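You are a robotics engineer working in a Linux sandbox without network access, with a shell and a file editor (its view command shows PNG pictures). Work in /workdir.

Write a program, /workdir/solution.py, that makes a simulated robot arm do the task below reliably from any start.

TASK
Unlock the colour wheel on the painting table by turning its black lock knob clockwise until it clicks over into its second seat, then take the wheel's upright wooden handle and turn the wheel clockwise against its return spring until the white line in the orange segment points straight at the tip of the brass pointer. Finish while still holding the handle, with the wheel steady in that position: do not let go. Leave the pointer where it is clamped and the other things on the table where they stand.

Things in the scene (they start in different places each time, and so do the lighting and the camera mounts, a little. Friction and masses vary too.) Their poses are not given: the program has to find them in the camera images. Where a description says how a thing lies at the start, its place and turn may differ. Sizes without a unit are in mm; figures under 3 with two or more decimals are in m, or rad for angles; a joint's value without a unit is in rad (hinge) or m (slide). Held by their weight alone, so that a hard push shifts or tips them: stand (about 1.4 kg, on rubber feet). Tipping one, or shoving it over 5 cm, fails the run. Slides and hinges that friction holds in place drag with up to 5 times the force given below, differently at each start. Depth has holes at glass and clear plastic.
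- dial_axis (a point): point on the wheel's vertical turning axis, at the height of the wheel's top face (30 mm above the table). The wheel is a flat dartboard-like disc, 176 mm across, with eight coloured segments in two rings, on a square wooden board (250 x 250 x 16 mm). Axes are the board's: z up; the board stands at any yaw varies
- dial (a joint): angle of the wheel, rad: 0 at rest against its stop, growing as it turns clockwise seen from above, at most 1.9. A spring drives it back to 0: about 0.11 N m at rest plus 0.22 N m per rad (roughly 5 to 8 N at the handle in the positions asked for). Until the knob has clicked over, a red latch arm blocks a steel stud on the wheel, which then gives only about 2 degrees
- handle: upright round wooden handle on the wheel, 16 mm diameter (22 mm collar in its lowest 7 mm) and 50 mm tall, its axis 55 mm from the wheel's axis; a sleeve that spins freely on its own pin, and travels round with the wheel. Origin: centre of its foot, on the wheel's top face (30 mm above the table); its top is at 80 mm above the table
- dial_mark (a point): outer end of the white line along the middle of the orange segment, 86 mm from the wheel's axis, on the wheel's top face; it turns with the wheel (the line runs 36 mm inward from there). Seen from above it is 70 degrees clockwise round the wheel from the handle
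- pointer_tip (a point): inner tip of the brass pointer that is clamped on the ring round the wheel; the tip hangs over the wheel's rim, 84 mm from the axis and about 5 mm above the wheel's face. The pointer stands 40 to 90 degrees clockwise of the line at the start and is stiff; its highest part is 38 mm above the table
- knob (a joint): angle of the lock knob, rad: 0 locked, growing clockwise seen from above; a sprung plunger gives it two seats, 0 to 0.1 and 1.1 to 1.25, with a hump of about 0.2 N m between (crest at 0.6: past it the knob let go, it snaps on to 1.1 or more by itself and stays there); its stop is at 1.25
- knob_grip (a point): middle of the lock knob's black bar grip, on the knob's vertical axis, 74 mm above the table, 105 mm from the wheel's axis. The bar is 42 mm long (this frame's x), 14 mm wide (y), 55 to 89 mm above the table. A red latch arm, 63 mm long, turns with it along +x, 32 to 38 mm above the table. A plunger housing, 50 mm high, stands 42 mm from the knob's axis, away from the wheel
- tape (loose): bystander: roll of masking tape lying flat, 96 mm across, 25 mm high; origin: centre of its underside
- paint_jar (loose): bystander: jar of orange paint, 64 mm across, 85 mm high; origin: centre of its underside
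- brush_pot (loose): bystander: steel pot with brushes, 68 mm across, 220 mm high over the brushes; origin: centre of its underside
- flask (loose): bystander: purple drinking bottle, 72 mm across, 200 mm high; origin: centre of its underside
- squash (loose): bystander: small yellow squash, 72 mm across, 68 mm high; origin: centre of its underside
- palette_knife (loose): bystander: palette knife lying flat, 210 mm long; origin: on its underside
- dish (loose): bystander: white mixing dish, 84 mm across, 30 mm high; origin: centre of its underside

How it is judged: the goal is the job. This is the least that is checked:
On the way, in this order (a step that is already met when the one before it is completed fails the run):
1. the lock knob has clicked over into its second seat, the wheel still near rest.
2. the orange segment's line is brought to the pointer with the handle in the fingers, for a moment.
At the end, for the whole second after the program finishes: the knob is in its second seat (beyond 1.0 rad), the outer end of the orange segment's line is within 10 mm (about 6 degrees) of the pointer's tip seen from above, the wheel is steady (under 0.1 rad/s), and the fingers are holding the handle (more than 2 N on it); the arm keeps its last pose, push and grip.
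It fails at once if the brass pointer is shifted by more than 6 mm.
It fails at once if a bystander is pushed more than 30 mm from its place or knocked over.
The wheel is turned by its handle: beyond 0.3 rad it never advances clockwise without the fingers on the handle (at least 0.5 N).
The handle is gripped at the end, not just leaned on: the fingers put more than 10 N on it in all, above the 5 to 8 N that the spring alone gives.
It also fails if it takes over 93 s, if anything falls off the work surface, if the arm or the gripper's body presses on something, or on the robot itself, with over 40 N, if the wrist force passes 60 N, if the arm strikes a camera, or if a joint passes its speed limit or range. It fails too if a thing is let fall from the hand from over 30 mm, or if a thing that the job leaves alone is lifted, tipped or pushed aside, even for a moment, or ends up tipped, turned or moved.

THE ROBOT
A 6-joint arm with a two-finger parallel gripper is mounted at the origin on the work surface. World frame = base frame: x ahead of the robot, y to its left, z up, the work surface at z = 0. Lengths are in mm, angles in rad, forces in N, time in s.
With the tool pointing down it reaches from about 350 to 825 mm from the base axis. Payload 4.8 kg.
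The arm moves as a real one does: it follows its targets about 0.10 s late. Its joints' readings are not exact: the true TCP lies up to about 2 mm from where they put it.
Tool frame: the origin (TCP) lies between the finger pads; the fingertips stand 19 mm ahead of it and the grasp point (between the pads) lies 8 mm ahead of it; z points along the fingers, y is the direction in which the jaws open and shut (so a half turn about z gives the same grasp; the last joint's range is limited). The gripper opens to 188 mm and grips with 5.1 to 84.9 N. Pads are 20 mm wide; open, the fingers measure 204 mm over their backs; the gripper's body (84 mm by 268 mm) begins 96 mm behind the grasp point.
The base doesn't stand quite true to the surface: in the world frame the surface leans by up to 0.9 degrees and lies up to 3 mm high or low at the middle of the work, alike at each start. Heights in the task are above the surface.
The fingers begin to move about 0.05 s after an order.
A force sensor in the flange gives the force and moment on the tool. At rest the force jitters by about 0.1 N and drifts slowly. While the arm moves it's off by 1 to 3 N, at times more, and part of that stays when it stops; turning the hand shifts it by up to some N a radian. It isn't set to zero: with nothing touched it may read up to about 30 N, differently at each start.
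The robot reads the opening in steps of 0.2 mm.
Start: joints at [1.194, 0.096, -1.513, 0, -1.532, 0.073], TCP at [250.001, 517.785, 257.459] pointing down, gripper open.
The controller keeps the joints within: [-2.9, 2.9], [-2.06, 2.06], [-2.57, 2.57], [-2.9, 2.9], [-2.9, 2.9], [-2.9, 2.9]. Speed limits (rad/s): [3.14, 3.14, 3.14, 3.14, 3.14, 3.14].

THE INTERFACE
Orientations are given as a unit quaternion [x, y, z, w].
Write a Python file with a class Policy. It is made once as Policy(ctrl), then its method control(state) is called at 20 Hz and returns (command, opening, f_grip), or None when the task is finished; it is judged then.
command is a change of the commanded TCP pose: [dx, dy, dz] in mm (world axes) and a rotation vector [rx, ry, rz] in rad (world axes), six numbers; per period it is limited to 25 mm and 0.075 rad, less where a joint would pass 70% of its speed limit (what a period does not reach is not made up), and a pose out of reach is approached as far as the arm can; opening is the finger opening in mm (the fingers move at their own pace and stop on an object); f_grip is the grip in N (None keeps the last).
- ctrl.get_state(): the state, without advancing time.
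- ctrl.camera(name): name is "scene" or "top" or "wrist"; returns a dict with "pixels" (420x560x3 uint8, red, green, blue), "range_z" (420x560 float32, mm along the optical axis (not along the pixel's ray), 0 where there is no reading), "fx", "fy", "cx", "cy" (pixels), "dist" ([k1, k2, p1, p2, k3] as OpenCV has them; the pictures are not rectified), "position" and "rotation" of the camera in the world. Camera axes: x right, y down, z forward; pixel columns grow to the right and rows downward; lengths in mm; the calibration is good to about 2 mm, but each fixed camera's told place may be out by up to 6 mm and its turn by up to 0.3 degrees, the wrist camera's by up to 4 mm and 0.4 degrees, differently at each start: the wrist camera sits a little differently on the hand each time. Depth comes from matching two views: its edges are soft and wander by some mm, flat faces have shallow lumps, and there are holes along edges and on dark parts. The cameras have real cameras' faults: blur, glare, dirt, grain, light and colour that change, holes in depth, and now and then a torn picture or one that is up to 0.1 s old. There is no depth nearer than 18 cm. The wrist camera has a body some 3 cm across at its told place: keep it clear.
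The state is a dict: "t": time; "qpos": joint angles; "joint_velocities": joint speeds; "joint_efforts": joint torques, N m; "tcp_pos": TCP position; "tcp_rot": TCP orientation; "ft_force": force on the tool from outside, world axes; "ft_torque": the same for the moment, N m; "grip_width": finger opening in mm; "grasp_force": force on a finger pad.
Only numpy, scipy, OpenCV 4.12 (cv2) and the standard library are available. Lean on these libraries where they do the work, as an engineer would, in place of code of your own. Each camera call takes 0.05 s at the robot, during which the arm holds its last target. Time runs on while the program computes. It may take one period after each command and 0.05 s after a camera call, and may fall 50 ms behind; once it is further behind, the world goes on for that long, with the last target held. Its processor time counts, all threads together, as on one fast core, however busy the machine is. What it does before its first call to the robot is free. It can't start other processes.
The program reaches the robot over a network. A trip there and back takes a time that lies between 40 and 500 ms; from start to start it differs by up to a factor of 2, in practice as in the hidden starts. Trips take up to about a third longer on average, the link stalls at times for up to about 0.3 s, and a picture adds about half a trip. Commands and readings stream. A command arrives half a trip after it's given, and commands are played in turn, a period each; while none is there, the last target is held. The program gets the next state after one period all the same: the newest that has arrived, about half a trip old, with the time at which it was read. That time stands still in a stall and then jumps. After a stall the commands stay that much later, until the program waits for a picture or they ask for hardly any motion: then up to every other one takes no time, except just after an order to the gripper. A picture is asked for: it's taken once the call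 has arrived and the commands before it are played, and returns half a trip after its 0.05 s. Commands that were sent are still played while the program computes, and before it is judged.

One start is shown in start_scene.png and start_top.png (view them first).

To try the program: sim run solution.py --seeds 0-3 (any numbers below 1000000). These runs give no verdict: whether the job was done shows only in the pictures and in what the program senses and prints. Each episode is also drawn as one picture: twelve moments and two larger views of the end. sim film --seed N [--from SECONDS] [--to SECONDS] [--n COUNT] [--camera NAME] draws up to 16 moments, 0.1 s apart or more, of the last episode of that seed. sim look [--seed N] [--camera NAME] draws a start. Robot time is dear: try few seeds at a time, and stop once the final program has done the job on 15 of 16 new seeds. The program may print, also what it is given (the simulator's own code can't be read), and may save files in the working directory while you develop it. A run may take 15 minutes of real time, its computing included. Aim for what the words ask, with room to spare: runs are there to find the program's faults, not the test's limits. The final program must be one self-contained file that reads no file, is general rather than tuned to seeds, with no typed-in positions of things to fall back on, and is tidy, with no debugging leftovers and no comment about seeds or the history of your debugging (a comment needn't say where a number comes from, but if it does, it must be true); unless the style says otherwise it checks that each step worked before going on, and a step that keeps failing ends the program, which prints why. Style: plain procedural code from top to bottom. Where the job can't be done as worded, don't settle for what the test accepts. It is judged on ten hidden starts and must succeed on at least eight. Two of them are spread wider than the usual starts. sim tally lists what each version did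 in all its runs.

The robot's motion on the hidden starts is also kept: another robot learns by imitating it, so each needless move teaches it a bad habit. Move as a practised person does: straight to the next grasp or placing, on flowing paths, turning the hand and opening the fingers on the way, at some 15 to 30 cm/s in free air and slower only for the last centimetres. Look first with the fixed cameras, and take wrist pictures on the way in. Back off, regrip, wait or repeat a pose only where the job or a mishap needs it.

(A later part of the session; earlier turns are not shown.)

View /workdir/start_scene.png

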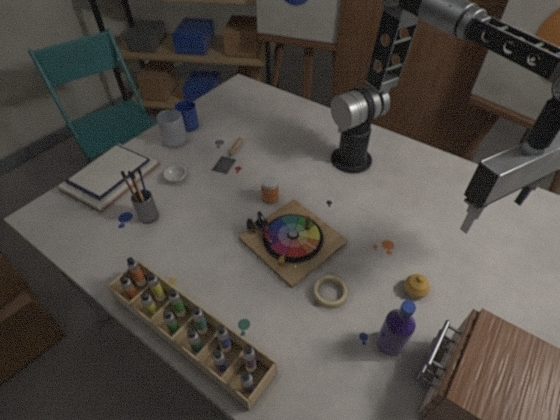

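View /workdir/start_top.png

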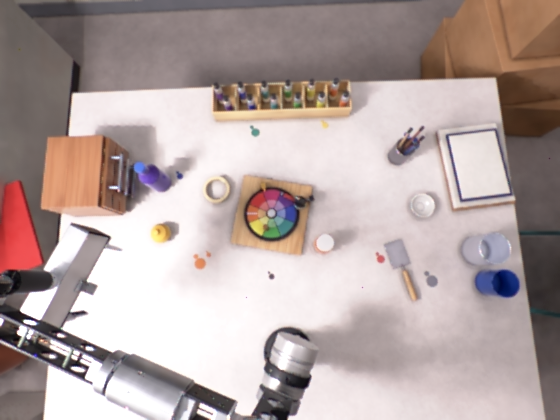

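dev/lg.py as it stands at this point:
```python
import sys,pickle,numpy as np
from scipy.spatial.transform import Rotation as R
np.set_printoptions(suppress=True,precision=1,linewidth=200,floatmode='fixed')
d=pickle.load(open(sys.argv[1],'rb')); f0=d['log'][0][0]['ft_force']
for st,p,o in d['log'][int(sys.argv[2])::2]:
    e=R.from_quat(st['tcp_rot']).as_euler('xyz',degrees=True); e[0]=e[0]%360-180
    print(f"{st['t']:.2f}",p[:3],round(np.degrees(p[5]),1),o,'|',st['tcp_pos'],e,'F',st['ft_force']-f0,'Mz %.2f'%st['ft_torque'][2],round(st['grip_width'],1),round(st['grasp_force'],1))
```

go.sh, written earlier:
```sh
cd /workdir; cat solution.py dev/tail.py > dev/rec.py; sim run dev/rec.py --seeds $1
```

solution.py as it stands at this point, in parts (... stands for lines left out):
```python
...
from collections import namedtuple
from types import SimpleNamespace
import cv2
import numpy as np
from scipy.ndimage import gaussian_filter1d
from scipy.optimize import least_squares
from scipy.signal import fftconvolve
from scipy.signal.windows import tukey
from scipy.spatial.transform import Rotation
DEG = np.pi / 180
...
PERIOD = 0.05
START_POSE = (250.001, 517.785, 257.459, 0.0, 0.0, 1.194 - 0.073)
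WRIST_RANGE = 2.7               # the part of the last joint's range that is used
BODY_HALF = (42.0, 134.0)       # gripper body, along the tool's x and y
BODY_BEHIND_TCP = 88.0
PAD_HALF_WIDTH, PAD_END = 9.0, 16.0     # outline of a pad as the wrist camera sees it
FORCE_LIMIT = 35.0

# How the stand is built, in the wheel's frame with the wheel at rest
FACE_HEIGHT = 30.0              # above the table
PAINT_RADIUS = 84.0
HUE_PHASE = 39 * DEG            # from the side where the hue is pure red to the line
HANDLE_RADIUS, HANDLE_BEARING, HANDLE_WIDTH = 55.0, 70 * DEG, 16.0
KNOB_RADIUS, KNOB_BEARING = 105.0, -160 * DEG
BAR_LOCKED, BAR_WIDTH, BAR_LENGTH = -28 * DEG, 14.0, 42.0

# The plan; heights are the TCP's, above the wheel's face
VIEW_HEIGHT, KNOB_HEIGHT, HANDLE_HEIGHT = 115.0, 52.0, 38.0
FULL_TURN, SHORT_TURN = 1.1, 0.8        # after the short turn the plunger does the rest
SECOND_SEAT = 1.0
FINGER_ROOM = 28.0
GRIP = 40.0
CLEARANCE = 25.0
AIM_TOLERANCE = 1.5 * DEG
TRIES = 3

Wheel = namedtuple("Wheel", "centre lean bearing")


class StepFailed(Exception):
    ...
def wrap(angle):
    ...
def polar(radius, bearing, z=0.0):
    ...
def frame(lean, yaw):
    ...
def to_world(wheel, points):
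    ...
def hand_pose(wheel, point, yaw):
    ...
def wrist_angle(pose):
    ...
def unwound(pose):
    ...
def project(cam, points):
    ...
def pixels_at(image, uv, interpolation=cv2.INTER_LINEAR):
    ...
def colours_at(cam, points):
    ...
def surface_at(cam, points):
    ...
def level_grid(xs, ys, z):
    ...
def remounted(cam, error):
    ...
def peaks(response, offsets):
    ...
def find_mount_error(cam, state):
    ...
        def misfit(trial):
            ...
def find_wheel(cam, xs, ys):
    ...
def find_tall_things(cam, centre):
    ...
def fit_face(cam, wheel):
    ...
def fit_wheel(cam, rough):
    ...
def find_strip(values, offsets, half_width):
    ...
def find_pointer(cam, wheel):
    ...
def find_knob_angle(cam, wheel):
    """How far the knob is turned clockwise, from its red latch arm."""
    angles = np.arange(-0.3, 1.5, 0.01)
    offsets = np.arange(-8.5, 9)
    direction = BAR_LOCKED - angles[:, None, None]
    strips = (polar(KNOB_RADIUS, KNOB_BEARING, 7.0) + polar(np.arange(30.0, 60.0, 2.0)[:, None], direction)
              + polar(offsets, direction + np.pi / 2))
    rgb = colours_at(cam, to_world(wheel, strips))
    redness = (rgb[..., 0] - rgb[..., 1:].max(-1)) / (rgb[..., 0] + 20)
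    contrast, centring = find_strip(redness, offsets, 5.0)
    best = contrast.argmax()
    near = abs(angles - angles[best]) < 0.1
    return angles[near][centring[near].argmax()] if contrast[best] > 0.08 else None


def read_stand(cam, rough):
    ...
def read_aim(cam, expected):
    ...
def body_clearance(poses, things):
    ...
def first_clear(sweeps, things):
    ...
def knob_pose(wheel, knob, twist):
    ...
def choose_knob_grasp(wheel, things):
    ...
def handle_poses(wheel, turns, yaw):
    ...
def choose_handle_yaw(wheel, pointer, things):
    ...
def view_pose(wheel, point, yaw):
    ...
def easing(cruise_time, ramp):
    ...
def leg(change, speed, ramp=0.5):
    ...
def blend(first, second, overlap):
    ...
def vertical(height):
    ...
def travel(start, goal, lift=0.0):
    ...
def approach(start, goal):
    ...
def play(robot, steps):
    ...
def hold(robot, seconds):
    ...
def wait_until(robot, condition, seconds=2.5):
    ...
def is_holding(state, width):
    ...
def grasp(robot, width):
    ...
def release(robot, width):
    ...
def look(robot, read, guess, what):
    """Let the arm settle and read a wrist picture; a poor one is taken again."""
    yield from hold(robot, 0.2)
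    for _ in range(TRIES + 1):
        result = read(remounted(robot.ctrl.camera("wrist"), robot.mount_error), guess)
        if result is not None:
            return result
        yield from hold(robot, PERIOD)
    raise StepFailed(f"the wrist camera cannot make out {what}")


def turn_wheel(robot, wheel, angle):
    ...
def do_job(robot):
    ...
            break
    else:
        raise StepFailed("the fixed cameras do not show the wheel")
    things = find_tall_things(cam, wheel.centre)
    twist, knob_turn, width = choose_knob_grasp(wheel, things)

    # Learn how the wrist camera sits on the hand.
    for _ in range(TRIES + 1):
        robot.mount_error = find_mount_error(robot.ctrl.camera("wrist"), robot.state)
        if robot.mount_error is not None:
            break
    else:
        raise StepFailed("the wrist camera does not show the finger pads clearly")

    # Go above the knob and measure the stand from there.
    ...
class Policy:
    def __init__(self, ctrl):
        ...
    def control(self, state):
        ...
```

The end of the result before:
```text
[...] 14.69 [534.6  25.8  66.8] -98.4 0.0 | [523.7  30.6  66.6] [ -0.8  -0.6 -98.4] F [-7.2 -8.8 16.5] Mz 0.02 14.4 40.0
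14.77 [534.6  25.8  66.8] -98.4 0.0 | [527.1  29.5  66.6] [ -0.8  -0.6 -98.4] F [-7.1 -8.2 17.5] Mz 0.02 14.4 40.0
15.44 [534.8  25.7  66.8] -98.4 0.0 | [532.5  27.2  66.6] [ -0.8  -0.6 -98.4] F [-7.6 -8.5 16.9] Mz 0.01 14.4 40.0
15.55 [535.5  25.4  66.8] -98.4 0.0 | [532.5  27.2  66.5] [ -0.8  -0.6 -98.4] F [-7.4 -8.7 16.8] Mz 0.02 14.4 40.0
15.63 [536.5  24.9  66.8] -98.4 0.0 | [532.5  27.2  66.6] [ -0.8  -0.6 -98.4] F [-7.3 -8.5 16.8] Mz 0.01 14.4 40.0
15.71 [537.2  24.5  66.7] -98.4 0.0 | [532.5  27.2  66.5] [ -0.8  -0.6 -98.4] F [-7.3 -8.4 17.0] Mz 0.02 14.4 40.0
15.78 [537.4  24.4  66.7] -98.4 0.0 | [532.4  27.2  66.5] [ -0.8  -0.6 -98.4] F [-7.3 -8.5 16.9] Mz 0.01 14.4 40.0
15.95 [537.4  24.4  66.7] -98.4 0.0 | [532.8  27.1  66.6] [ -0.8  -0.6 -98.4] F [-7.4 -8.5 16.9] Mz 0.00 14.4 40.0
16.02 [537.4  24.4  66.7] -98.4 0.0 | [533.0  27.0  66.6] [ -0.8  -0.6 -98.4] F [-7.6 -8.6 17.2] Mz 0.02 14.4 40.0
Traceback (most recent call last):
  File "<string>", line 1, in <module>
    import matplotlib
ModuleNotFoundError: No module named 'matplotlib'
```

```bash
cd /workdir; cat > dev/kn.py <<'E'
import sys,time,pickle,glob; sys.path.insert(0,'/workdir')
from solution import *
np.set_printoptions(suppress=True,precision=3,linewidth=200)
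def views():
    for f in sorted(glob.glob('/workdir/data/hov*')):
        d=pickle.load(open(f,'rb')); e=find_mount_error(*d['w'][0]); w=find_wheel(d['top'], np.arange(250.0, 900.0, 4.0), np.arange(-500.0, 500.0, 4.0))
        for i in (2,4,5): yield f,remounted(d['w'][i][0],e),w
    for f in sorted(glob.glob('/workdir/data/run*')):
        d=pickle.load(open(f,'rb')); cs=d['cams']; e=find_mount_error(cs[1][1],cs[1][2]); w=find_wheel(cs[0][1], np.arange(250.0, 900.0, 4.0), np.arange(-500.0, 500.0, 4.0))
        for i in (2,3): yield f,remounted(cs[i][1],e),w
if __name__=='__main__':
  ims=[]
  for f,cam,w in views():
    wheel,k,p=read_stand(cam,w)
    out=[]
    angles=np.arange(-.3,1.5,.005); offsets=np.arange(-9.75,10,.5); direction=BAR_LOCKED-angles[:,None,None]
    strips=polar(KNOB_RADIUS,KNOB_BEARING,7.)+polar(np.arange(34.,60.,2.)[:,None],direction)+polar(offsets,direction+np.pi/2)
    rgb=colours_at(cam,to_world(wheel,strips))
    for red in((rgb[...,0]-rgb[...,1:].max(-1))/(rgb[...,0]+20),rgb[...,0]-rgb[...,1:].max(-1)):
        for hw,o in((5.,9),(6.,10),(6.,8)):
            m=abs(offsets)<o; c,ce=find_strip(red[...,m],offsets[m],hw); near=abs(angles-angles[c.argmax()])<.1; out+= [angles[near][ce[near].argmax()]]
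    dr=BAR_LOCKED-(0 if k<.5 else 1.1)
    X,Y=np.meshgrid(np.arange(-25,70,.25),-np.arange(-15,15,.25))
    g=lambda z:colours_at(cam,to_world(wheel,polar(KNOB_RADIUS,KNOB_BEARING,z)+polar(X,dr)+polar(Y,dr+np.pi/2)))
    a=g(58.); m=(X>2)&(X<22)&(abs(Y)<4.5); v=a.min(-1)*m; v=v>v.max()*.5
    print(f[-14:],round(k,2),np.array(out),'stripe',X[v].mean().round(2),Y[v].mean().round(2))
    im=np.hstack([a,g(7.)]); im=((im/255)**.6*255).astype(np.uint8)[...,::-1].copy(); im[60,::3]=(0,255,0); im[::3,100]=(0,255,0); ims.append(im)
  ims+=[ims[0]*0]*(len(ims)%2); cv2.imwrite('/tmp/z.png',np.vstack([np.hstack(ims[i:i+2]) for i in range(0,len(ims),2)]))
E
python3 dev/kn.py
```

View /tmp/z.png

```text
hov_506_62.pkl -0.01 [-0.01   0.005  0.005 -0.005  0.     0.   ] stripe 11.95 0.06
hov_506_62.pkl -0.03 [-0.03  -0.015 -0.02  -0.015 -0.01  -0.01 ] stripe 11.83 -0.2
hov_506_62.pkl -0.02 [-0.015  0.     0.    -0.005 -0.005 -0.005] stripe 11.96 0.01
ov_510_-22.pkl -0.02 [-0.02   0.    -0.005 -0.01  -0.005 -0.005] stripe 11.89 0.23
ov_510_-22.pkl -0.05 [-0.05  -0.025 -0.04  -0.02  -0.015 -0.015] stripe 11.78 0.03
ov_510_-22.pkl -0.02 [-0.025 -0.005 -0.015 -0.01  -0.01  -0.01 ] stripe 12.01 0.25
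ov_614_138.pkl -0.05 [-0.055 -0.035 -0.04  -0.01  -0.01  -0.01 ] stripe 12.13 0.44
ov_614_138.pkl -0.03 [-0.03  -0.015 -0.015 -0.01  -0.005 -0.005] stripe 12.13 0.14
ov_614_138.pkl -0.04 [-0.035 -0.02  -0.02  -0.01  -0.005 -0.01 ] stripe 12.16 0.34
2689_12204.pkl -0.05 [-0.06  -0.035 -0.03  -0.01  -0.005 -0.005] stripe 12.13 0.36
2689_12204.pkl 1.09 [1.09  1.095 1.095 1.095 1.095 1.095] stripe 11.97 0.44
2871_11985.pkl -0.02 [-0.02  -0.005 -0.005 -0.01  -0.005 -0.005] stripe 11.67 0.3
2871_11985.pkl 1.09 [1.095 1.095 1.095 1.09  1.09  1.09 ] stripe 11.72 0.3
```

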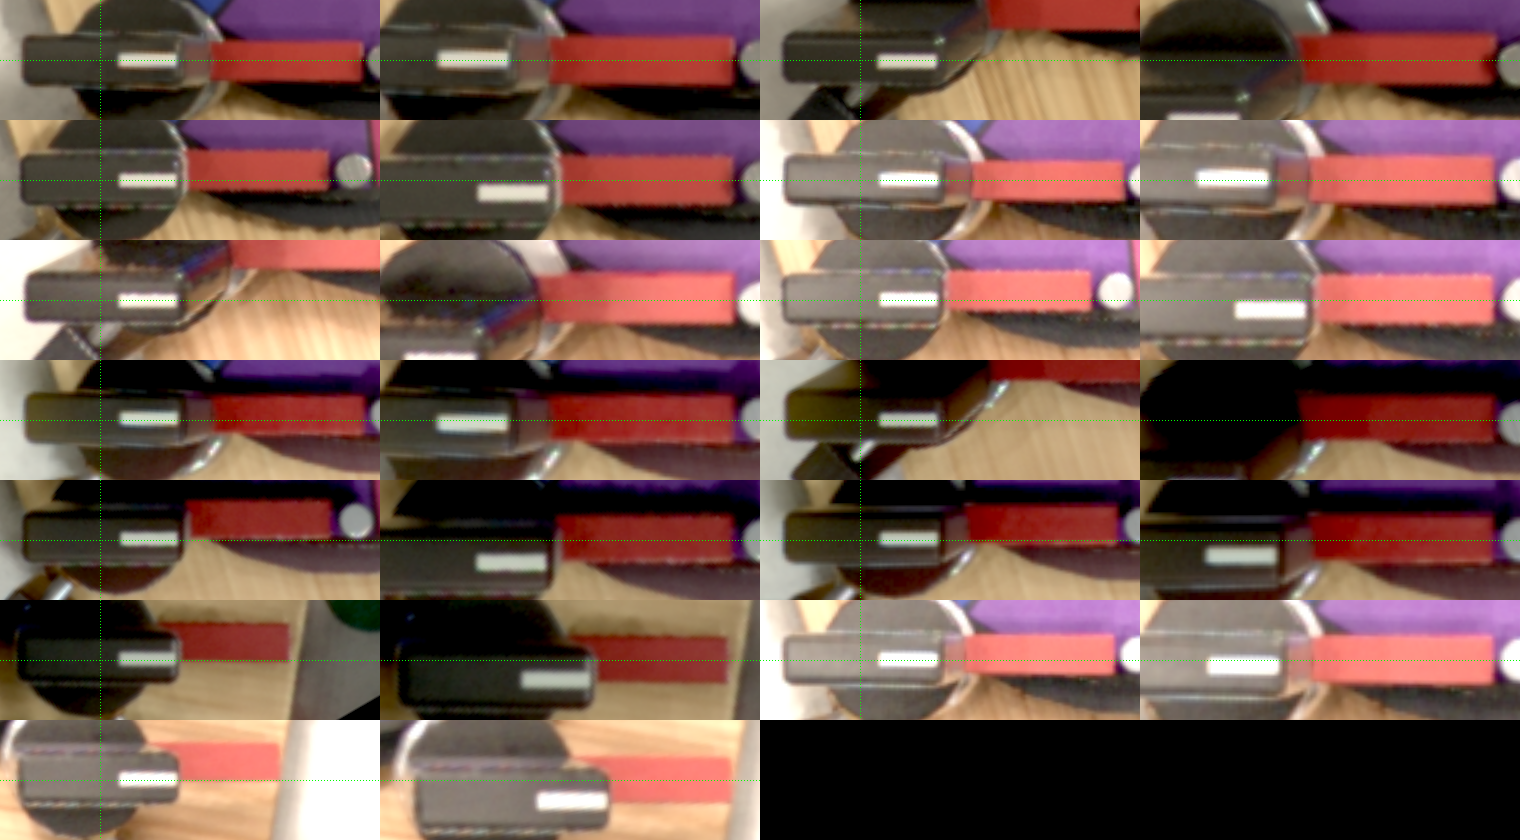

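```bash
cd /workdir; python3 - <<'E'
s=open('solution.py').read()
s=s.replace("BAR_LOCKED, BAR_WIDTH, BAR_LENGTH = -28 * DEG","BAR_LOCKED, BAR_WIDTH, BAR_LENGTH = -27.6 * DEG")
s=s.replace("FULL_TURN, SHORT_TURN = 1.1, 0.8        #","FULL_TURN, SHORT_TURN = 1.14, 0.8       #")
s=s.replace("offsets = np.arange(-8.5, 9)","offsets = np.arange(-8.75, 9, 0.5)")
s=s.replace("np.arange(30.0, 60.0, 2.0)[:, None], direction)","np.arange(34.0, 60.0, 2.0)[:, None], direction)")
s=s.replace("""    redness = (rgb[..., 0] - rgb[..., 1:].max(-1)) / (rgb[..., 0] + 20)
    contrast, centring = find_strip(redness, offsets, 5.0)""","""    redness = (rgb[..., 0] - rgb[..., 1:].max(-1)) / (rgb[..., 0].mean() + 10)
    contrast, centring = find_strip(redness, offsets, 6.0)""")
s=s.replace("AIM_TOLERANCE = 1.5 * DEG","ARM_GIVE = 3.3 * DEG            # the wheel's lag behind the hand's target under the spring's load\nAIM_TOLERANCE = 1.5 * DEG")
s=s.replace("""    for _ in range(TRIES + 1):
        yield from turn_wheel(robot, wheel, pointer)
""","""    for allowance in [ARM_GIVE] + [0.0] * TRIES:
        yield from turn_wheel(robot, wheel, pointer + allowance)
""")
open('solution.py','w').write(s)
E
bash dev/go.sh 22,24,11,21
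```

```text
seed 22: ran (17.87 s)
  peaks (forces smoothed over 0.04 s; joint_speed as a share of its limit): {'wrist_N': 19.07, 'joint_speed': 0.38}
  printed:
    choose_knob_grasp (0.0, 0.8, 14.0)
    find_mount_error [-0.  -0.5 -2. ]
    read_stand c=[ 565.62 -168.53   31.11] lean=[-0.33  0.81] b=116.76 knob=-0.010 ptr=62.75
    read_stand c=[ 566.05 -169.23   30.79] lean=[-0.65  0.9 ] b=116.77 knob=1.080 ptr=62.75
    read_aim c=[ 566.43 -168.6    30.61] lean=[-0.68  0.8 ] b=57.06 ptr=3.00
    read_aim c=[ 566.45 -168.61   30.63] lean=[-0.67  0.8 ] b=53.94 ptr=0.00
    Done: holding the line 0.0 degrees from the pointer.
    /workdir/data/run_2741_11970.pkl t 15.9167 w 14.4 f 40.0
seed 24: ran (16.26 s)
  peaks (forces smoothed over 0.04 s; joint_speed as a share of its limit): {'wrist_N': 21.97, 'joint_speed': 0.45}
  printed:
    choose_knob_grasp (-1.5707963267948966, 1.14, 42.0)
    find_mount_error [ 3.5  3.8 -0.6]
    read_stand c=[594.11 -83.08  27.53] lean=[-0.57  0.82] b=82.65 knob=0.000 ptr=68.00
    read_stand c=[594.18 -83.46  27.67] lean=[-0.6   0.82] b=82.72 knob=1.140 ptr=68.25
    read_aim c=[594.61 -83.61  27.98] lean=[-0.66  0.87] b=13.90 ptr=-0.75
    Done: holding the line 0.8 degrees from the pointer.
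    /workdir/data/run_2918_12121.pkl t 14.225 w 14.4 f 40.0
seed 11: ran (15.02 s)
  peaks (forces smoothed over 0.04 s; joint_speed as a share of its limit): {'wrist_N': 21.74, 'joint_speed': 0.46}
  printed:
    choose_knob_grasp (0.0, 1.14, 14.0)
    find_mount_error [-0.8 -2.  -2.2]
    read_stand c=[502.02 109.66  27.54] lean=[-0.72  0.66] b=98.93 knob=0.000 ptr=47.50
    read_stand c=[502.22 109.79  27.68] lean=[-0.73  1.05] b=98.94 knob=1.130 ptr=47.50
    read_aim c=[503.03 110.04  27.91] lean=[-0.74  1.  ] b=52.68 ptr=1.25
    Done: holding the line 1.2 degrees from the pointer.
    /workdir/data/run_2769_12302.pkl t 13.0667 w 14.4 f 40.0
seed 21: ran (16.07 s)
  peaks (forces smoothed over 0.04 s; joint_speed as a share of its limit): {'wrist_N': 19.42, 'joint_speed': 0.44}
  printed:
    choose_knob_grasp (0.0, 1.14, 14.0)
    find_mount_error [0.2 1.3 0.9]
    read_stand c=[496.03 -81.49  27.79] lean=[-0.61  0.71] b=54.59 knob=0.010 ptr=71.50
    read_stand c=[496.51 -81.9   27.98] lean=[-0.49  1.07] b=54.61 knob=1.140 ptr=71.50
    read_aim c=[496.79 -82.49  28.79] lean=[-0.52  1.08] b=-15.75 ptr=1.25
    Done: holding the line 1.2 degrees from the pointer.
    /workdir/data/run_3015_12090.pkl t 14.1167 w 14.4 f 40.0
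seed 11 drawn, picture: /workdir/pics/film_17_11.png
seed 21 drawn, picture: /workdir/pics/film_17_21.png
seed 22 drawn, picture: /workdir/pics/film_17_22.png
seed 24 drawn, picture: /workdir/pics/film_17_24.png
4 run
```

View /workdir/pics/film_17_22.png

View /workdir/pics/film_17_24.png

```bash
cd /workdir; python3 dev/lg.py data/run_2741_11970.pkl 80; python3 dev/lg.py data/run_3015_12090.pkl 190
```

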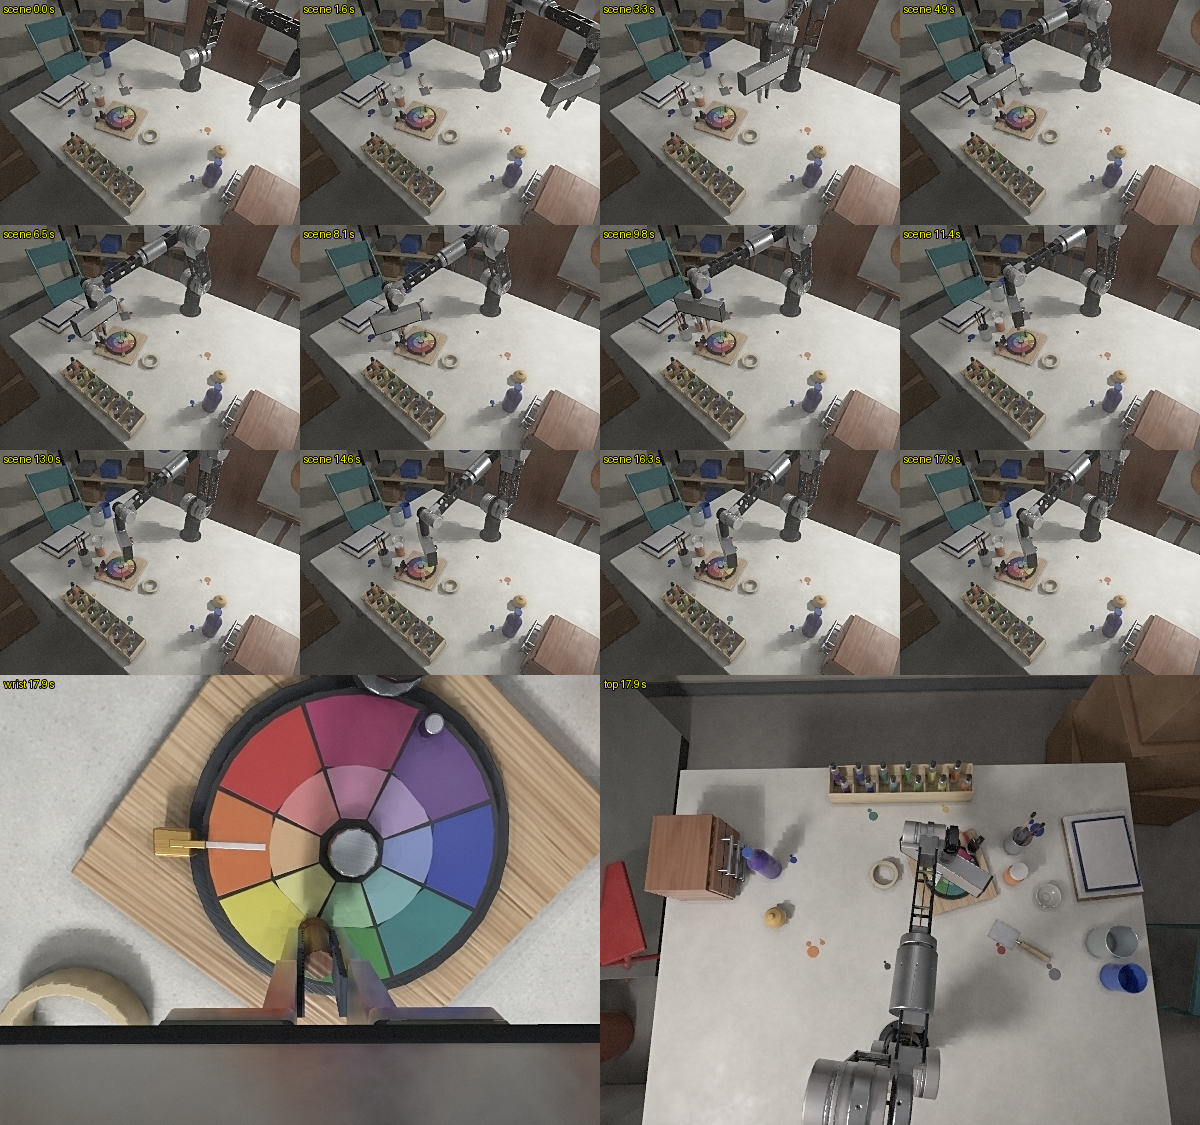

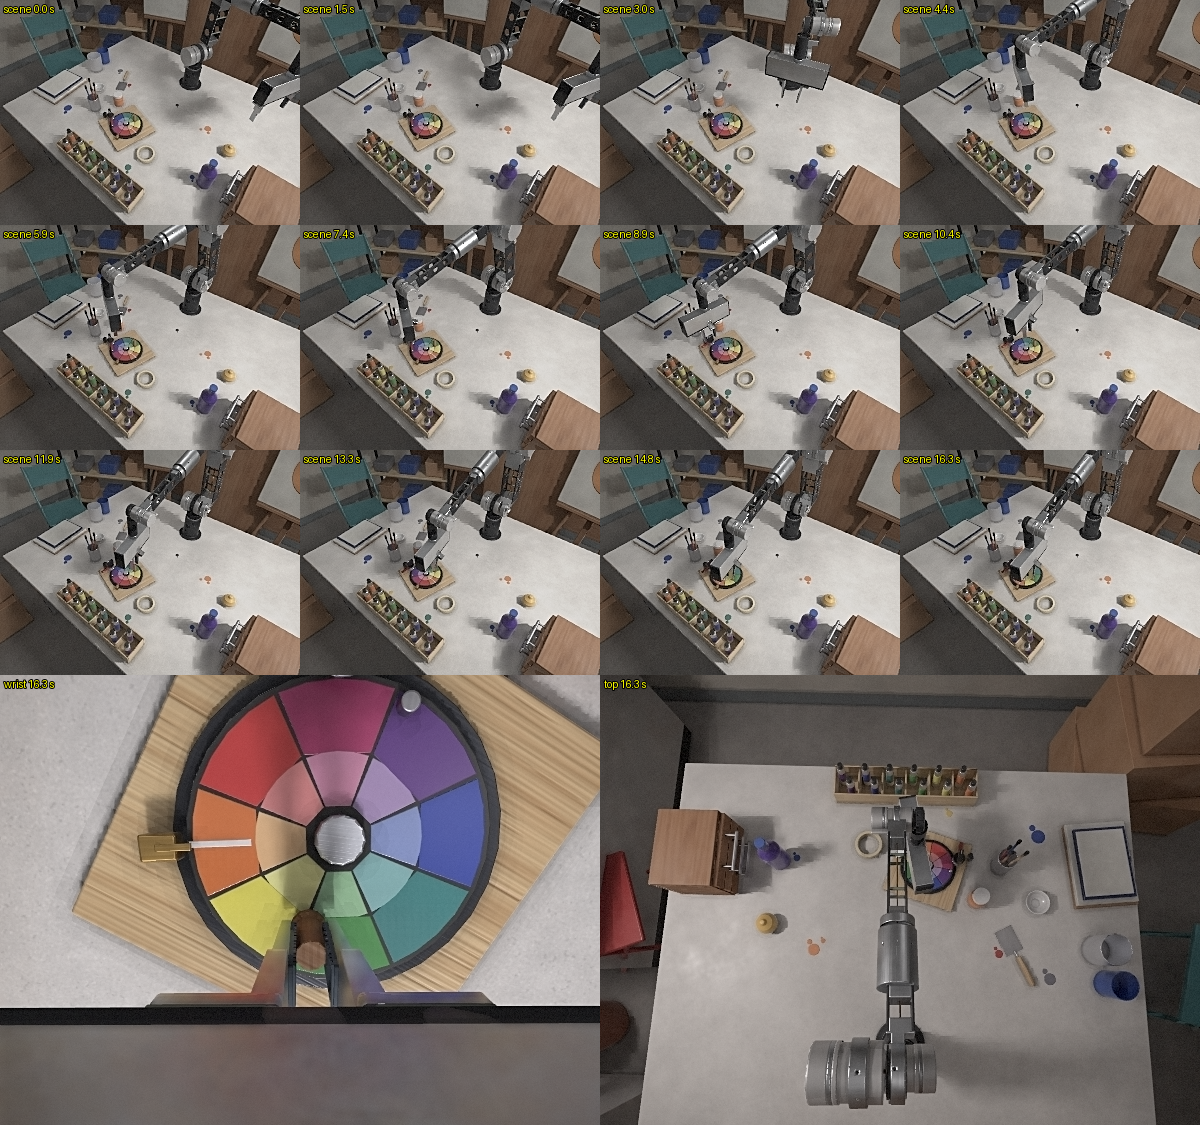

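```text
5.50 [ 639.5 -245.9  141.7] 89.0 42.0 | [ 637.7 -248.9  145.0] [ 0.0  0.0 88.7] F [ 0.4 -0.1  0.6] Mz 0.54 42.0 0.0
5.60 [ 641.2 -242.9  136.0] 89.4 42.0 | [ 637.8 -248.7  145.1] [ 0.0  0.0 88.7] F [ 0.3 -0.4  0.8] Mz 0.53 42.0 0.0
5.67 [ 642.5 -240.7  127.2] 89.7 42.0 | [ 637.8 -248.7  145.0] [ 0.0  0.0 88.7] F [ 0.3 -0.2  0.8] Mz 0.55 42.0 0.0
5.79 [ 642.8 -240.2  116.5] 89.7 42.0 | [ 637.9 -248.1  144.7] [ 0.1  0.0 88.7] F [ 0.2 -0.1  0.8] Mz 0.55 42.0 0.0
5.88 [ 642.8 -240.2  105.4] 89.7 42.0 | [ 638.1 -247.3  144.0] [ 0.2 -0.0 88.8] F [ 0.3 -2.0  1.3] Mz 0.56 42.0 0.0
5.99 [ 642.8 -240.2   95.5] 89.7 42.0 | [ 638.9 -243.8  140.0] [ 0.5 -0.0 89.1] F [-0.6 -0.8  1.0] Mz 0.57 42.0 0.0
6.06 [ 642.8 -240.2   88.2] 89.7 42.0 | [ 640.0 -241.9  136.1] [ 0.8  0.1 89.4] F [-1.5 -0.3  0.4] Mz 0.57 42.0 0.0
6.06 [ 642.8 -240.2   84.0] 89.7 42.0 | [ 640.0 -241.9  136.1] [ 0.8  0.1 89.4] F [-1.5 -0.3  0.4] Mz 0.57 42.0 0.0
6.28 [ 642.8 -240.2   82.6] 89.7 42.0 | [ 646.6 -240.7  116.4] [ 0.3  0.4 89.7] F [ 0.9 -1.2  2.0] Mz 0.56 42.0 0.0
6.35 [ 642.8 -240.2   82.4] 89.7 0.0 | [ 644.8 -240.4  108.1] [ 0.6  0.4 89.7] F [ 0.2 -1.2 -1.1] Mz 0.54 42.0 0.0
6.49 [ 642.8 -240.2   82.4] 89.7 0.0 | [ 642.3 -240.0  104.2] [ 0.9  0.3 89.7] F [-0.5  0.0  2.9] Mz 0.55 42.0 0.0
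6.60 [ 642.8 -240.2   82.4] 89.7 0.0 | [ 642.1 -239.9   94.0] [ 1.0  0.3 89.8] F [ 1.0 -0.9  0.7] Mz 0.56 42.0 0.0
6.70 [ 642.8 -240.2   82.4] 89.7 0.0 | [ 642.2 -239.8   87.1] [ 0.9  0.3 89.8] F [ 0.4 -0.1  0.4] Mz 0.56 42.0 0.0
6.78 [ 642.8 -240.2   82.4] 89.7 0.0 | [ 642.3 -239.9   84.2] [ 0.9  0.3 89.7] F [-0.4 -0.9  0.4] Mz 0.55 42.0 0.0
6.90 [ 642.8 -240.2   82.4] 89.7 0.0 | [ 642.6 -240.0   82.6] [ 0.9  0.3 89.8] F [ 0.8 -0.9 -0.1] Mz 0.55 33.9 0.0
6.99 [ 642.8 -240.2   82.4] 89.7 0.0 | [ 642.8 -240.1   82.6] [ 0.8  0.4 89.7] F [ 1.0 -0.6  0.6] Mz 0.54 13.9 11.7
7.10 [ 642.8 -240.2   82.4] 89.2 0.0 | [ 642.8 -240.1   82.6] [ 0.8  0.4 89.3] F [ 0.6 -0.5  0.4] Mz 0.51 13.8 39.8
7.16 [ 642.8 -240.2   82.4] 86.9 0.0 | [ 642.8 -240.1   82.6] [ 0.8  0.4 89.3] F [ 0.4 -0.5  0.5] Mz 0.46 13.8 39.8
7.24 [ 642.8 -240.2   82.4] 82.3 0.0 | [ 642.8 -240.2   82.7] [ 0.8  0.4 89.4] F [ 0.3 -0.4  0.4] Mz 0.41 13.8 39.8
7.25 [ 642.8 -240.2   82.4] 76.2 0.0 | [ 642.8 -240.1   82.6] [ 0.8  0.4 89.4] F [ 0.1 -0.4  0.4] Mz 0.41 13.8 39.8
7.49 [ 642.8 -240.2   82.4] 69.7 0.0 | [ 642.8 -240.2   82.6] [ 0.8  0.4 89.6] F [-0.3 -0.2  0.5] Mz 0.33 13.8 39.9
7.58 [ 642.8 -240.2   82.4] 63.3 0.0 | [ 642.8 -240.2   82.7] [ 0.8  0.4 89.5] F [-0.8 -0.1  0.3] Mz 0.43 13.8 39.8
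7.69 [ 642.8 -240.2   82.4] 56.9 0.0 | [ 642.8 -240.2   82.6] [ 0.8  0.4 88.6] F [-0.6  0.1  2.7] Mz 0.61 13.8 39.8
7.80 [ 642.8 -240.2   82.4] 50.7 0.0 | [ 642.8 -240.2   82.6] [ 0.8  0.4 84.7] F [-0.5  0.5  2.5] Mz 0.60 13.8 39.8
7.87 [ 642.8 -240.2   82.4] 46.2 0.0 | [ 642.9 -240.1   82.6] [ 0.7  0.5 81.3] F [-0.9  0.2  2.9] Mz 0.74 13.8 39.8
7.97 [ 642.8 -240.2   82.4] 43.8 0.0 | [ 642.9 -240.1   82.6] [ 0.7  0.6 75.2] F [-0.8  0.9  2.0] Mz 0.69 13.8 39.8
8.09 [ 642.8 -240.2   82.4] 43.3 0.0 | [ 642.9 -240.1   82.6] [ 0.6  0.6 67.2] F [-2.3 -0.2  3.1] Mz 0.60 13.8 39.8
8.17 [ 642.8 -240.2   82.4] 43.3 42.0 | [ 643.0 -240.1   82.6] [ 0.5  0.7 62.4] F [-0.7  0.8  1.8] Mz 0.52 13.8 39.8
8.29 [ 642.8 -240.2   82.4] 43.3 42.0 | [ 643.0 -240.2   82.6] [ 0.4  0.8 54.5] F [-0.2  0.4  2.3] Mz 0.39 13.8 39.8
8.38 [ 642.8 -240.2   83.9] 43.3 42.0 | [ 643.0 -240.2   82.6] [ 0.4  0.8 49.9] F [-1.4 -0.2  1.2] Mz 0.34 13.8 39.8
8.49 [ 642.8 -240.2   90.4] 43.3 42.0 | [ 643.0 -240.3   82.6] [ 0.3  0.8 45.7] F [-1.4  0.0  1.1] Mz 0.27 13.8 39.8
8.58 [ 642.8 -240.2  102.8] 43.3 42.0 | [ 643.0 -240.3   82.6] [ 0.3  0.8 44.0] F [-1.3 -0.4  1.2] Mz 0.26 13.8 39.8
8.68 [ 642.8 -240.1  118.5] 43.2 42.0 | [ 643.0 -240.1   82.4] [ 0.3  0.8 43.4] F [-0.9  0.9 -0.2] Mz 0.25 23.6 0.0
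8.78 [ 641.7 -239.6  133.0] 42.4 42.0 | [ 643.0 -240.1   82.4] [ 0.3  0.8 43.3] F [-1.4  0.5  0.2] Mz 0.27 39.7 0.0
8.90 [ 638.6 -238.0  142.5] 39.8 42.0 | [ 643.1 -240.2   82.5] [ 0.3  0.8 43.3] F [-1.4  0.1  0.7] Mz 0.27 41.8 0.0
8.98 [ 633.3 -235.3  146.2] 35.4 42.0 | [ 642.4 -240.0   82.5] [ 0.4  0.9 43.3] F [ 0.3 -0.3  0.2] Mz 0.25 42.0 0.0
9.10 [ 626.2 -231.7  146.5] 29.5 42.0 | [ 640.2 -239.3   89.8] [ 0.8  1.1 43.3] F [-0.6 -0.2 -1.4] Mz 0.24 42.0 0.0
9.20 [ 618.4 -227.7  146.5] 23.0 42.0 | [ 641.5 -239.8  107.4] [ 0.6  1.0 43.3] F [0.6 1.9 0.9] Mz 0.24 42.0 0.0
9.30 [ 610.5 -223.7  146.5] 16.5 42.0 | [ 643.1 -240.3  125.1] [ 0.2  0.8 42.7] F [ 0.2  0.9 -0.3] Mz 0.23 42.0 0.0
9.36 [ 602.7 -219.7  146.5] 9.9 42.0 | [ 642.6 -240.1  133.5] [ 0.1  0.7 41.8] F [ 0.3 -0.3  0.7] Mz 0.23 42.0 0.0
9.50 [ 594.8 -215.6  146.5] 3.4 42.0 | [ 638.7 -238.8  147.3] [-0.2  0.6 37.4] F [1.9 0.9 2.2] Mz 0.18 42.0 0.0
9.58 [ 586.9 -211.6  146.5] -3.1 42.0 | [ 633.8 -236.2  149.6] [-0.3  0.5 33.2] F [-0.7 -0.5  1.8] Mz 0.14 42.0 0.0
9.69 [ 579.1 -207.6  146.5] -9.6 42.0 | [ 624.4 -231.7  149.6] [-0.2  0.7 26.6] F [-0.5  1.6  0.1] Mz 0.08 42.0 0.0
9.80 [ 571.2 -203.6  146.5] -16.2 42.0 | [ 616.0 -227.3  149.7] [-0.2  0.7 19.5] F [-0.5  0.2  0.1] Mz 0.00 42.0 0.0
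9.89 [ 563.6 -199.7  146.5] -22.5 42.0 | [ 608.8 -223.7  149.7] [-0.3  0.6 13.4] F [-0.0  1.0  1.9] Mz -0.07 42.0 0.0
10.00 [ 557.3 -196.5  146.5] -27.8 42.0 | [ 600.4 -219.3  149.8] [-0.4  0.6  6.2] F [ 1.2 -0.0  0.1] Mz -0.10 42.0 0.0
10.10 [ 553.1 -194.4  146.5] -31.2 42.0 | [ 592.5 -215.3  149.9] [-0.5  0.5 -0.4] F [1.8 1.7 0.3] Mz -0.19 42.0 0.0
10.19 [ 551.1 -193.4  146.5] -32.9 42.0 | [ 585.3 -211.7  150.0] [-0.5  0.5 -6.4] F [0.6 2.2 0.6] Mz -0.22 42.0 0.0
10.29 [ 550.7 -193.1  146.5] -33.2 42.0 | [ 577.5 -207.6  150.0] [ -0.6   0.4 -13.0] F [0.2 1.2 0.8] Mz -0.29 42.0 0.0
10.38 [ 550.7 -193.1  146.5] -33.2 44.0 | [ 570.4 -204.0  150.1] [ -0.6   0.3 -18.9] F [ 0.7  1.3 -1.4] Mz -0.34 42.0 0.0
10.48 [ 550.7 -193.1  146.5] -33.2 44.0 | [ 563.1 -200.3  150.2] [ -0.6   0.3 -24.7] F [-0.1  2.6  0.4] Mz -0.35 42.0 0.0
11.21 [ 549.4 -192.5  146.5] -33.2 44.0 | [ 550.6 -193.5  147.0] [ -0.8   0.5 -33.3] F [0.3 2.2 0.7] Mz -0.40 44.0 0.0
11.31 [ 543.9 -190.0  146.3] -33.2 44.0 | [ 550.7 -193.2  146.8] [ -0.7   0.5 -33.3] F [0.5 2.5 0.8] Mz -0.41 44.0 0.0
11.40 [ 534.1 -185.5  144.8] -33.2 44.0 | [ 550.7 -193.2  146.8] [ -0.7   0.5 -33.3] F [0.4 2.2 0.8] Mz -0.40 44.0 0.0
11.44 [ 523.4 -180.5  140.4] -33.2 44.0 | [ 550.7 -193.2  146.7] [ -0.7   0.5 -33.3] F [0.6 2.4 0.7] Mz -0.39 44.0 0.0
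11.59 [ 515.5 -176.9  132.6] -33.2 44.0 | [ 550.5 -193.0  146.1] [ -0.7   0.4 -33.2] F [ 1.0  1.9 -0.1] Mz -0.41 44.0 0.0
11.68 [ 512.3 -175.4  122.3] -33.2 44.0 | [ 549.7 -192.0  146.0] [ -0.6   0.1 -33.2] F [2.9 1.2 1.1] Mz -0.42 44.0 0.0
11.81 [ 512.0 -175.3  110.9] -33.2 44.0 | [ 538.8 -186.8  145.0] [ -0.7   0.3 -33.3] F [2.6 0.7 0.7] Mz -0.42 44.0 0.0
11.91 [ 512.0 -175.3   99.5] -33.2 44.0 | [ 528.4 -181.3  142.1] [ -0.7   0.3 -33.3] F [0.4 2.1 2.3] Mz -0.41 44.0 0.0
11.94 [ 512.0 -175.3   88.5] -33.2 44.0 | [ 524.6 -179.5  140.8] [ -0.7   0.5 -33.3] F [-0.6  2.1  1.8] Mz -0.40 44.0 0.0
12.10 [ 512.0 -175.3   79.3] -33.2 44.0 | [ 513.2 -174.6  129.4] [ -0.9   0.7 -33.3] F [-1.4  2.8 -0.3] Mz -0.41 44.0 0.0
12.21 [ 512.0 -175.3   73.2] -33.2 44.0 | [ 512.1 -174.5  120.6] [ -0.9   0.4 -33.3] F [ 0.2  1.7 -0.2] Mz -0.41 44.0 0.0
12.29 [ 512.0 -175.3   70.3] -33.2 44.0 | [ 512.9 -175.0  113.0] [ -0.9   0.1 -33.3] F [0.8 1.0 0.9] Mz -0.42 44.0 0.0
12.40 [ 512.0 -175.3   69.7] -33.2 44.0 | [ 512.6 -175.1   99.8] [ -0.9   0.2 -33.3] F [-0.1  1.5  0.7] Mz -0.43 44.0 0.0
12.47 [ 512.0 -175.3   69.7] -33.2 0.0 | [ 512.3 -175.1   90.8] [ -1.0   0.3 -33.2] F [-1.0  1.8  0.1] Mz -0.42 44.0 0.0
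12.60 [ 512.0 -175.3   69.7] -33.2 0.0 | [ 512.0 -175.1   78.8] [ -1.0   0.4 -33.2] F [ 0.4  1.9 -0.3] Mz -0.42 44.0 0.0
12.70 [ 512.0 -175.3   69.7] -33.2 0.0 | [ 511.9 -175.1   73.0] [ -1.0   0.4 -33.2] F [ 0.1  1.8 -0.7] Mz -0.41 44.0 0.0
12.80 [ 512.0 -175.3   69.7] -33.2 0.0 | [ 512.0 -175.2   70.4] [ -1.0   0.4 -33.2] F [ 0.3  2.2 -0.1] Mz -0.39 43.7 0.0
12.90 [ 512.0 -175.3   69.7] -33.2 0.0 | [ 512.2 -175.3   69.9] [ -1.0   0.4 -33.2] F [-0.1  2.6  0.3] Mz -0.38 27.2 0.0
13.01 [ 512.0 -175.2   69.7] -33.2 0.0 | [ 512.3 -175.1   69.9] [ -1.0   0.4 -33.2] F [0.1 2.8 0.5] Mz -0.40 14.4 40.0
13.08 [ 512.0 -174.6   69.7] -33.2 0.0 | [ 512.3 -175.1   69.9] [ -1.0   0.4 -33.2] F [0.1 2.9 0.6] Mz -0.38 14.4 40.0
13.19 [ 511.8 -172.8   69.7] -33.2 0.0 | [ 512.3 -175.1   69.9] [ -1.0   0.4 -33.2] F [0.0 2.8 0.5] Mz -0.40 14.4 40.0
13.30 [ 511.7 -169.4   69.7] -33.2 0.0 | [ 512.3 -175.1   69.9] [ -1.0   0.4 -33.2] F [0.2 3.1 0.8] Mz -0.39 14.4 40.0
13.41 [ 511.8 -164.5   69.6] -33.2 0.0 | [ 512.3 -175.1   69.9] [ -1.0   0.4 -33.2] F [-0.1  2.9  0.6] Mz -0.39 14.4 40.0
13.51 [ 512.6 -158.4   69.5] -33.2 0.0 | [ 512.3 -175.1   69.9] [ -1.0   0.4 -33.2] F [0.3 2.8 1.6] Mz -0.39 14.4 40.0
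13.55 [ 514.2 -152.1   69.4] -33.2 0.0 | [ 512.3 -175.1   69.9] [ -1.0   0.4 -33.3] F [-0.0  2.9  3.2] Mz -0.37 14.4 40.0
13.68 [ 516.6 -146.0   69.3] -33.2 0.0 | [ 512.3 -174.9   69.8] [ -1.2   0.3 -33.3] F [-0.1  0.6  8.9] Mz -0.39 14.4 40.0
13.75 [ 519.7 -140.1   69.2] -33.2 0.0 | [ 512.4 -174.8   69.7] [ -1.5   0.2 -33.1] F [-0.4  1.1 11.0] Mz -0.38 14.4 40.0
13.85 [ 523.5 -134.7   69.1] -33.2 0.0 | [ 512.1 -171.3   69.7] [ -1.6   0.2 -33.1] F [-1.1  0.6 11.3] Mz -0.38 14.4 40.0
14.00 [ 527.7 -129.9   69.0] -33.2 0.0 | [ 512.4 -162.7   69.6] [ -1.7   0.3 -33.1] F [-1.6 -1.4 11.8] Mz -0.40 14.4 40.0
14.08 [ 531.8 -126.2   68.8] -33.2 0.0 | [ 513.3 -157.6   69.4] [ -1.7   0.4 -33.1] F [-4.8 -1.5 13.5] Mz -0.42 14.4 40.0
14.16 [ 535.2 -123.7   68.8] -33.2 0.0 | [ 514.5 -153.0   69.4] [ -1.7   0.4 -33.1] F [-6.5 -0.7 15.3] Mz -0.41 14.4 40.0
14.30 [ 537.3 -122.3   68.7] -33.2 0.0 | [ 517.7 -144.7   69.3] [ -1.7   0.3 -33.1] F [-3.4 -2.2 11.7] Mz -0.42 14.4 40.0
14.38 [ 538.3 -121.6   68.7] -33.2 0.0 | [ 520.2 -140.1   69.2] [ -1.7   0.3 -33.1] F [-6.1 -1.3 13.6] Mz -0.44 14.4 40.0
14.50 [ 538.5 -121.5   68.7] -33.2 0.0 | [ 524.3 -134.4   69.1] [ -1.8   0.4 -33.1] F [-6.9  1.5 15.8] Mz -0.43 14.4 40.0
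14.57 [ 538.5 -121.5   68.7] -33.2 0.0 | [ 526.8 -131.7   69.1] [ -1.8   0.5 -33.1] F [-7.3  1.6 16.6] Mz -0.44 14.4 40.0
14.65 [ 538.5 -121.5   68.7] -33.2 0.0 | [ 529.4 -129.0   69.0] [ -1.8   0.5 -33.1] F [-8.1  2.3 16.7] Mz -0.44 14.4 40.0
15.29 [ 538.7 -121.4   68.7] -33.2 0.0 | [ 534.5 -124.7   68.9] [ -1.6   0.5 -33.1] F [-8.3  1.6 17.2] Mz -0.46 14.4 40.0
15.37 [ 539.3 -121.0   68.7] -33.2 0.0 | [ 534.5 -124.8   68.9] [ -1.6   0.6 -33.2] F [-8.3  1.5 17.3] Mz -0.45 14.4 40.0
15.48 [ 540.1 -120.4   68.7] -33.2 0.0 | [ 534.5 -124.8   68.9] [ -1.6   0.6 -33.2] F [-8.6  1.5 17.4] Mz -0.46 14.4 40.0
15.58 [ 540.7 -120.0   68.6] -33.2 0.0 | [ 534.5 -124.8   68.9] [ -1.6   0.6 -33.2] F [-8.3  1.5 17.5] Mz -0.46 14.4 40.0
15.68 [ 540.9 -119.8   68.6] -33.2 0.0 | [ 534.5 -124.8   68.9] [ -1.6   0.5 -33.2] F [-8.4  1.4 17.1] Mz -0.46 14.4 40.0
15.78 [ 540.9 -119.8   68.6] -33.2 0.0 | [ 534.6 -124.7   68.9] [ -1.6   0.6 -33.2] F [-8.7  1.6 17.6] Mz -0.46 14.4 40.0
15.87 [ 540.9 -119.8   68.6] -33.2 0.0 | [ 535.3 -124.2   68.8] [ -1.6   0.5 -33.2] F [-8.7  2.2 18.0] Mz -0.46 14.4 40.0
11.37 [466.0 -36.3  75.8] -105.4 44.0 | [466.1 -41.9 131.1] [  -0.8   -0.7 -105.4] F [-0.4 -0.7 -0.1] Mz 0.46 44.0 0.0
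11.44 [466.0 -36.3  69.7] -105.4 44.0 | [466.4 -35.8 124.6] [  -0.7   -0.7 -105.1] F [-1.6 -1.3  0.3] Mz 0.45 44.0 0.0
11.53 [466.0 -36.3  66.8] -105.4 44.0 | [466.3 -33.7 114.9] [  -0.8   -0.6 -105.0] F [-1.8  0.1 -0.7] Mz 0.49 44.0 0.0
11.67 [466.0 -36.3  66.2] -105.4 44.0 | [466.0 -34.9  97.7] [  -0.9   -0.7 -105.2] F [-1.2 -1.7 -1.1] Mz 0.46 44.0 0.0
11.78 [466.0 -36.3  66.2] -105.4 0.0 | [465.9 -34.8  85.4] [  -0.9   -0.7 -105.3] F [-1.0 -1.5  1.0] Mz 0.45 44.0 0.0
11.88 [466.0 -36.3  66.2] -105.4 0.0 | [465.8 -34.8  75.4] [  -0.9   -0.7 -105.3] F [-2.3 -1.3 -0.6] Mz 0.47 44.0 0.0
11.97 [466.0 -36.3  66.2] -105.4 0.0 | [465.8 -34.9  70.3] [  -1.0   -0.7 -105.3] F [-1.9 -1.5  0.9] Mz 0.47 44.0 0.0
12.07 [466.0 -36.3  66.2] -105.4 0.0 | [465.9 -35.3  67.1] [  -0.9   -0.7 -105.4] F [-1.3 -1.2  0.5] Mz 0.46 44.0 0.0
12.17 [466.0 -36.3  66.2] -105.4 0.0 | [466.0 -35.6  66.2] [  -0.9   -0.7 -105.4] F [-1.5 -1.5  0.2] Mz 0.47 32.5 0.0
12.25 [466.0 -36.3  66.2] -105.4 0.0 | [466.3 -35.8  66.2] [  -0.9   -0.7 -105.4] F [-0.7 -1.8  0.8] Mz 0.47 14.8 41.5
12.38 [466.6 -35.9  66.2] -105.4 0.0 | [466.3 -35.8  66.2] [  -0.9   -0.7 -105.4] F [-1.5 -0.4  0.5] Mz 0.47 14.4 40.0
12.49 [468.2 -34.9  66.1] -105.4 0.0 | [466.3 -35.9  66.2] [  -0.9   -0.7 -105.4] F [-1.6 -0.2  0.4] Mz 0.47 14.4 40.0
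12.57 [471.2 -33.1  66.0] -105.4 0.0 | [466.3 -35.8  66.3] [  -0.9   -0.7 -105.4] F [-1.3 -0.5  0.2] Mz 0.46 14.4 40.0
12.68 [475.8 -30.9  65.9] -105.4 0.0 | [466.3 -35.8  66.3] [  -0.9   -0.7 -105.4] F [-1.5 -0.3  0.3] Mz 0.47 14.4 40.0
12.77 [481.7 -28.8  65.8] -105.4 0.0 | [466.3 -35.8  66.3] [  -0.9   -0.7 -105.4] F [-1.4 -0.4  0.4] Mz 0.47 14.4 40.0
12.82 [488.2 -27.3  65.7] -105.4 0.0 | [466.3 -35.8  66.2] [  -0.9   -0.7 -105.4] F [-1.5  0.1  3.7] Mz 0.47 14.4 40.0
12.98 [494.9 -26.6  65.5] -105.4 0.0 | [466.4 -35.8  66.0] [  -1.1   -0.9 -105.4] F [-2.0 -0.8 11.3] Mz 0.49 14.4 40.0
13.08 [501.6 -26.8  65.4] -105.4 0.0 | [468.5 -34.5  65.9] [  -1.2   -1.0 -105.6] F [-5.8  1.0 15.7] Mz 0.43 14.4 40.0
13.18 [508.2 -27.7  65.3] -105.4 0.0 | [472.3 -32.5  65.8] [  -1.3   -0.9 -105.6] F [-7.8  2.8 16.0] Mz 0.44 14.4 40.0
13.28 [514.6 -29.4  65.2] -105.4 0.0 | [478.3 -30.0  65.7] [  -1.4   -0.9 -105.6] F [-9.3  5.0 17.2] Mz 0.44 14.4 40.0
13.38 [520.7 -31.9  65.1] -105.4 0.0 | [484.7 -28.1  65.6] [  -1.4   -0.9 -105.6] F [-7.6  7.0 16.7] Mz 0.43 14.4 40.0
13.48 [525.8 -34.6  65.0] -105.4 0.0 | [491.5 -26.9  65.5] [  -1.4   -0.8 -105.6] F [-7.7  7.3 16.1] Mz 0.41 14.4 40.0
13.58 [529.4 -37.0  65.0] -105.4 0.0 | [498.3 -26.5  65.5] [  -1.4   -0.8 -105.6] F [-6.2  6.8 17.0] Mz 0.38 14.4 40.0
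13.68 [531.6 -38.6  65.0] -105.4 0.0 | [505.1 -26.9  65.4] [  -1.3   -0.9 -105.5] F [-7.2  3.0 15.9] Mz 0.42 14.4 40.0
13.78 [532.5 -39.4  65.0] -105.4 0.0 | [511.7 -28.2  65.3] [  -1.3   -0.9 -105.4] F [-7.3  2.1 16.3] Mz 0.44 14.4 40.0
13.88 [532.7 -39.6  64.9] -105.4 0.0 | [517.8 -30.2  65.2] [  -1.3   -0.8 -105.4] F [-6.7  3.0 16.7] Mz 0.42 14.4 40.0
13.98 [532.7 -39.6  64.9] -105.4 0.0 | [522.8 -32.5  65.2] [  -1.3   -0.8 -105.4] F [-5.4  4.4 17.0] Mz 0.41 14.4 40.0
14.07 [532.7 -39.6  64.9] -105.4 0.0 | [526.3 -34.4  65.1] [  -1.3   -0.8 -105.4] F [-6.1  4.2 16.1] Mz 0.42 14.4 40.0
```

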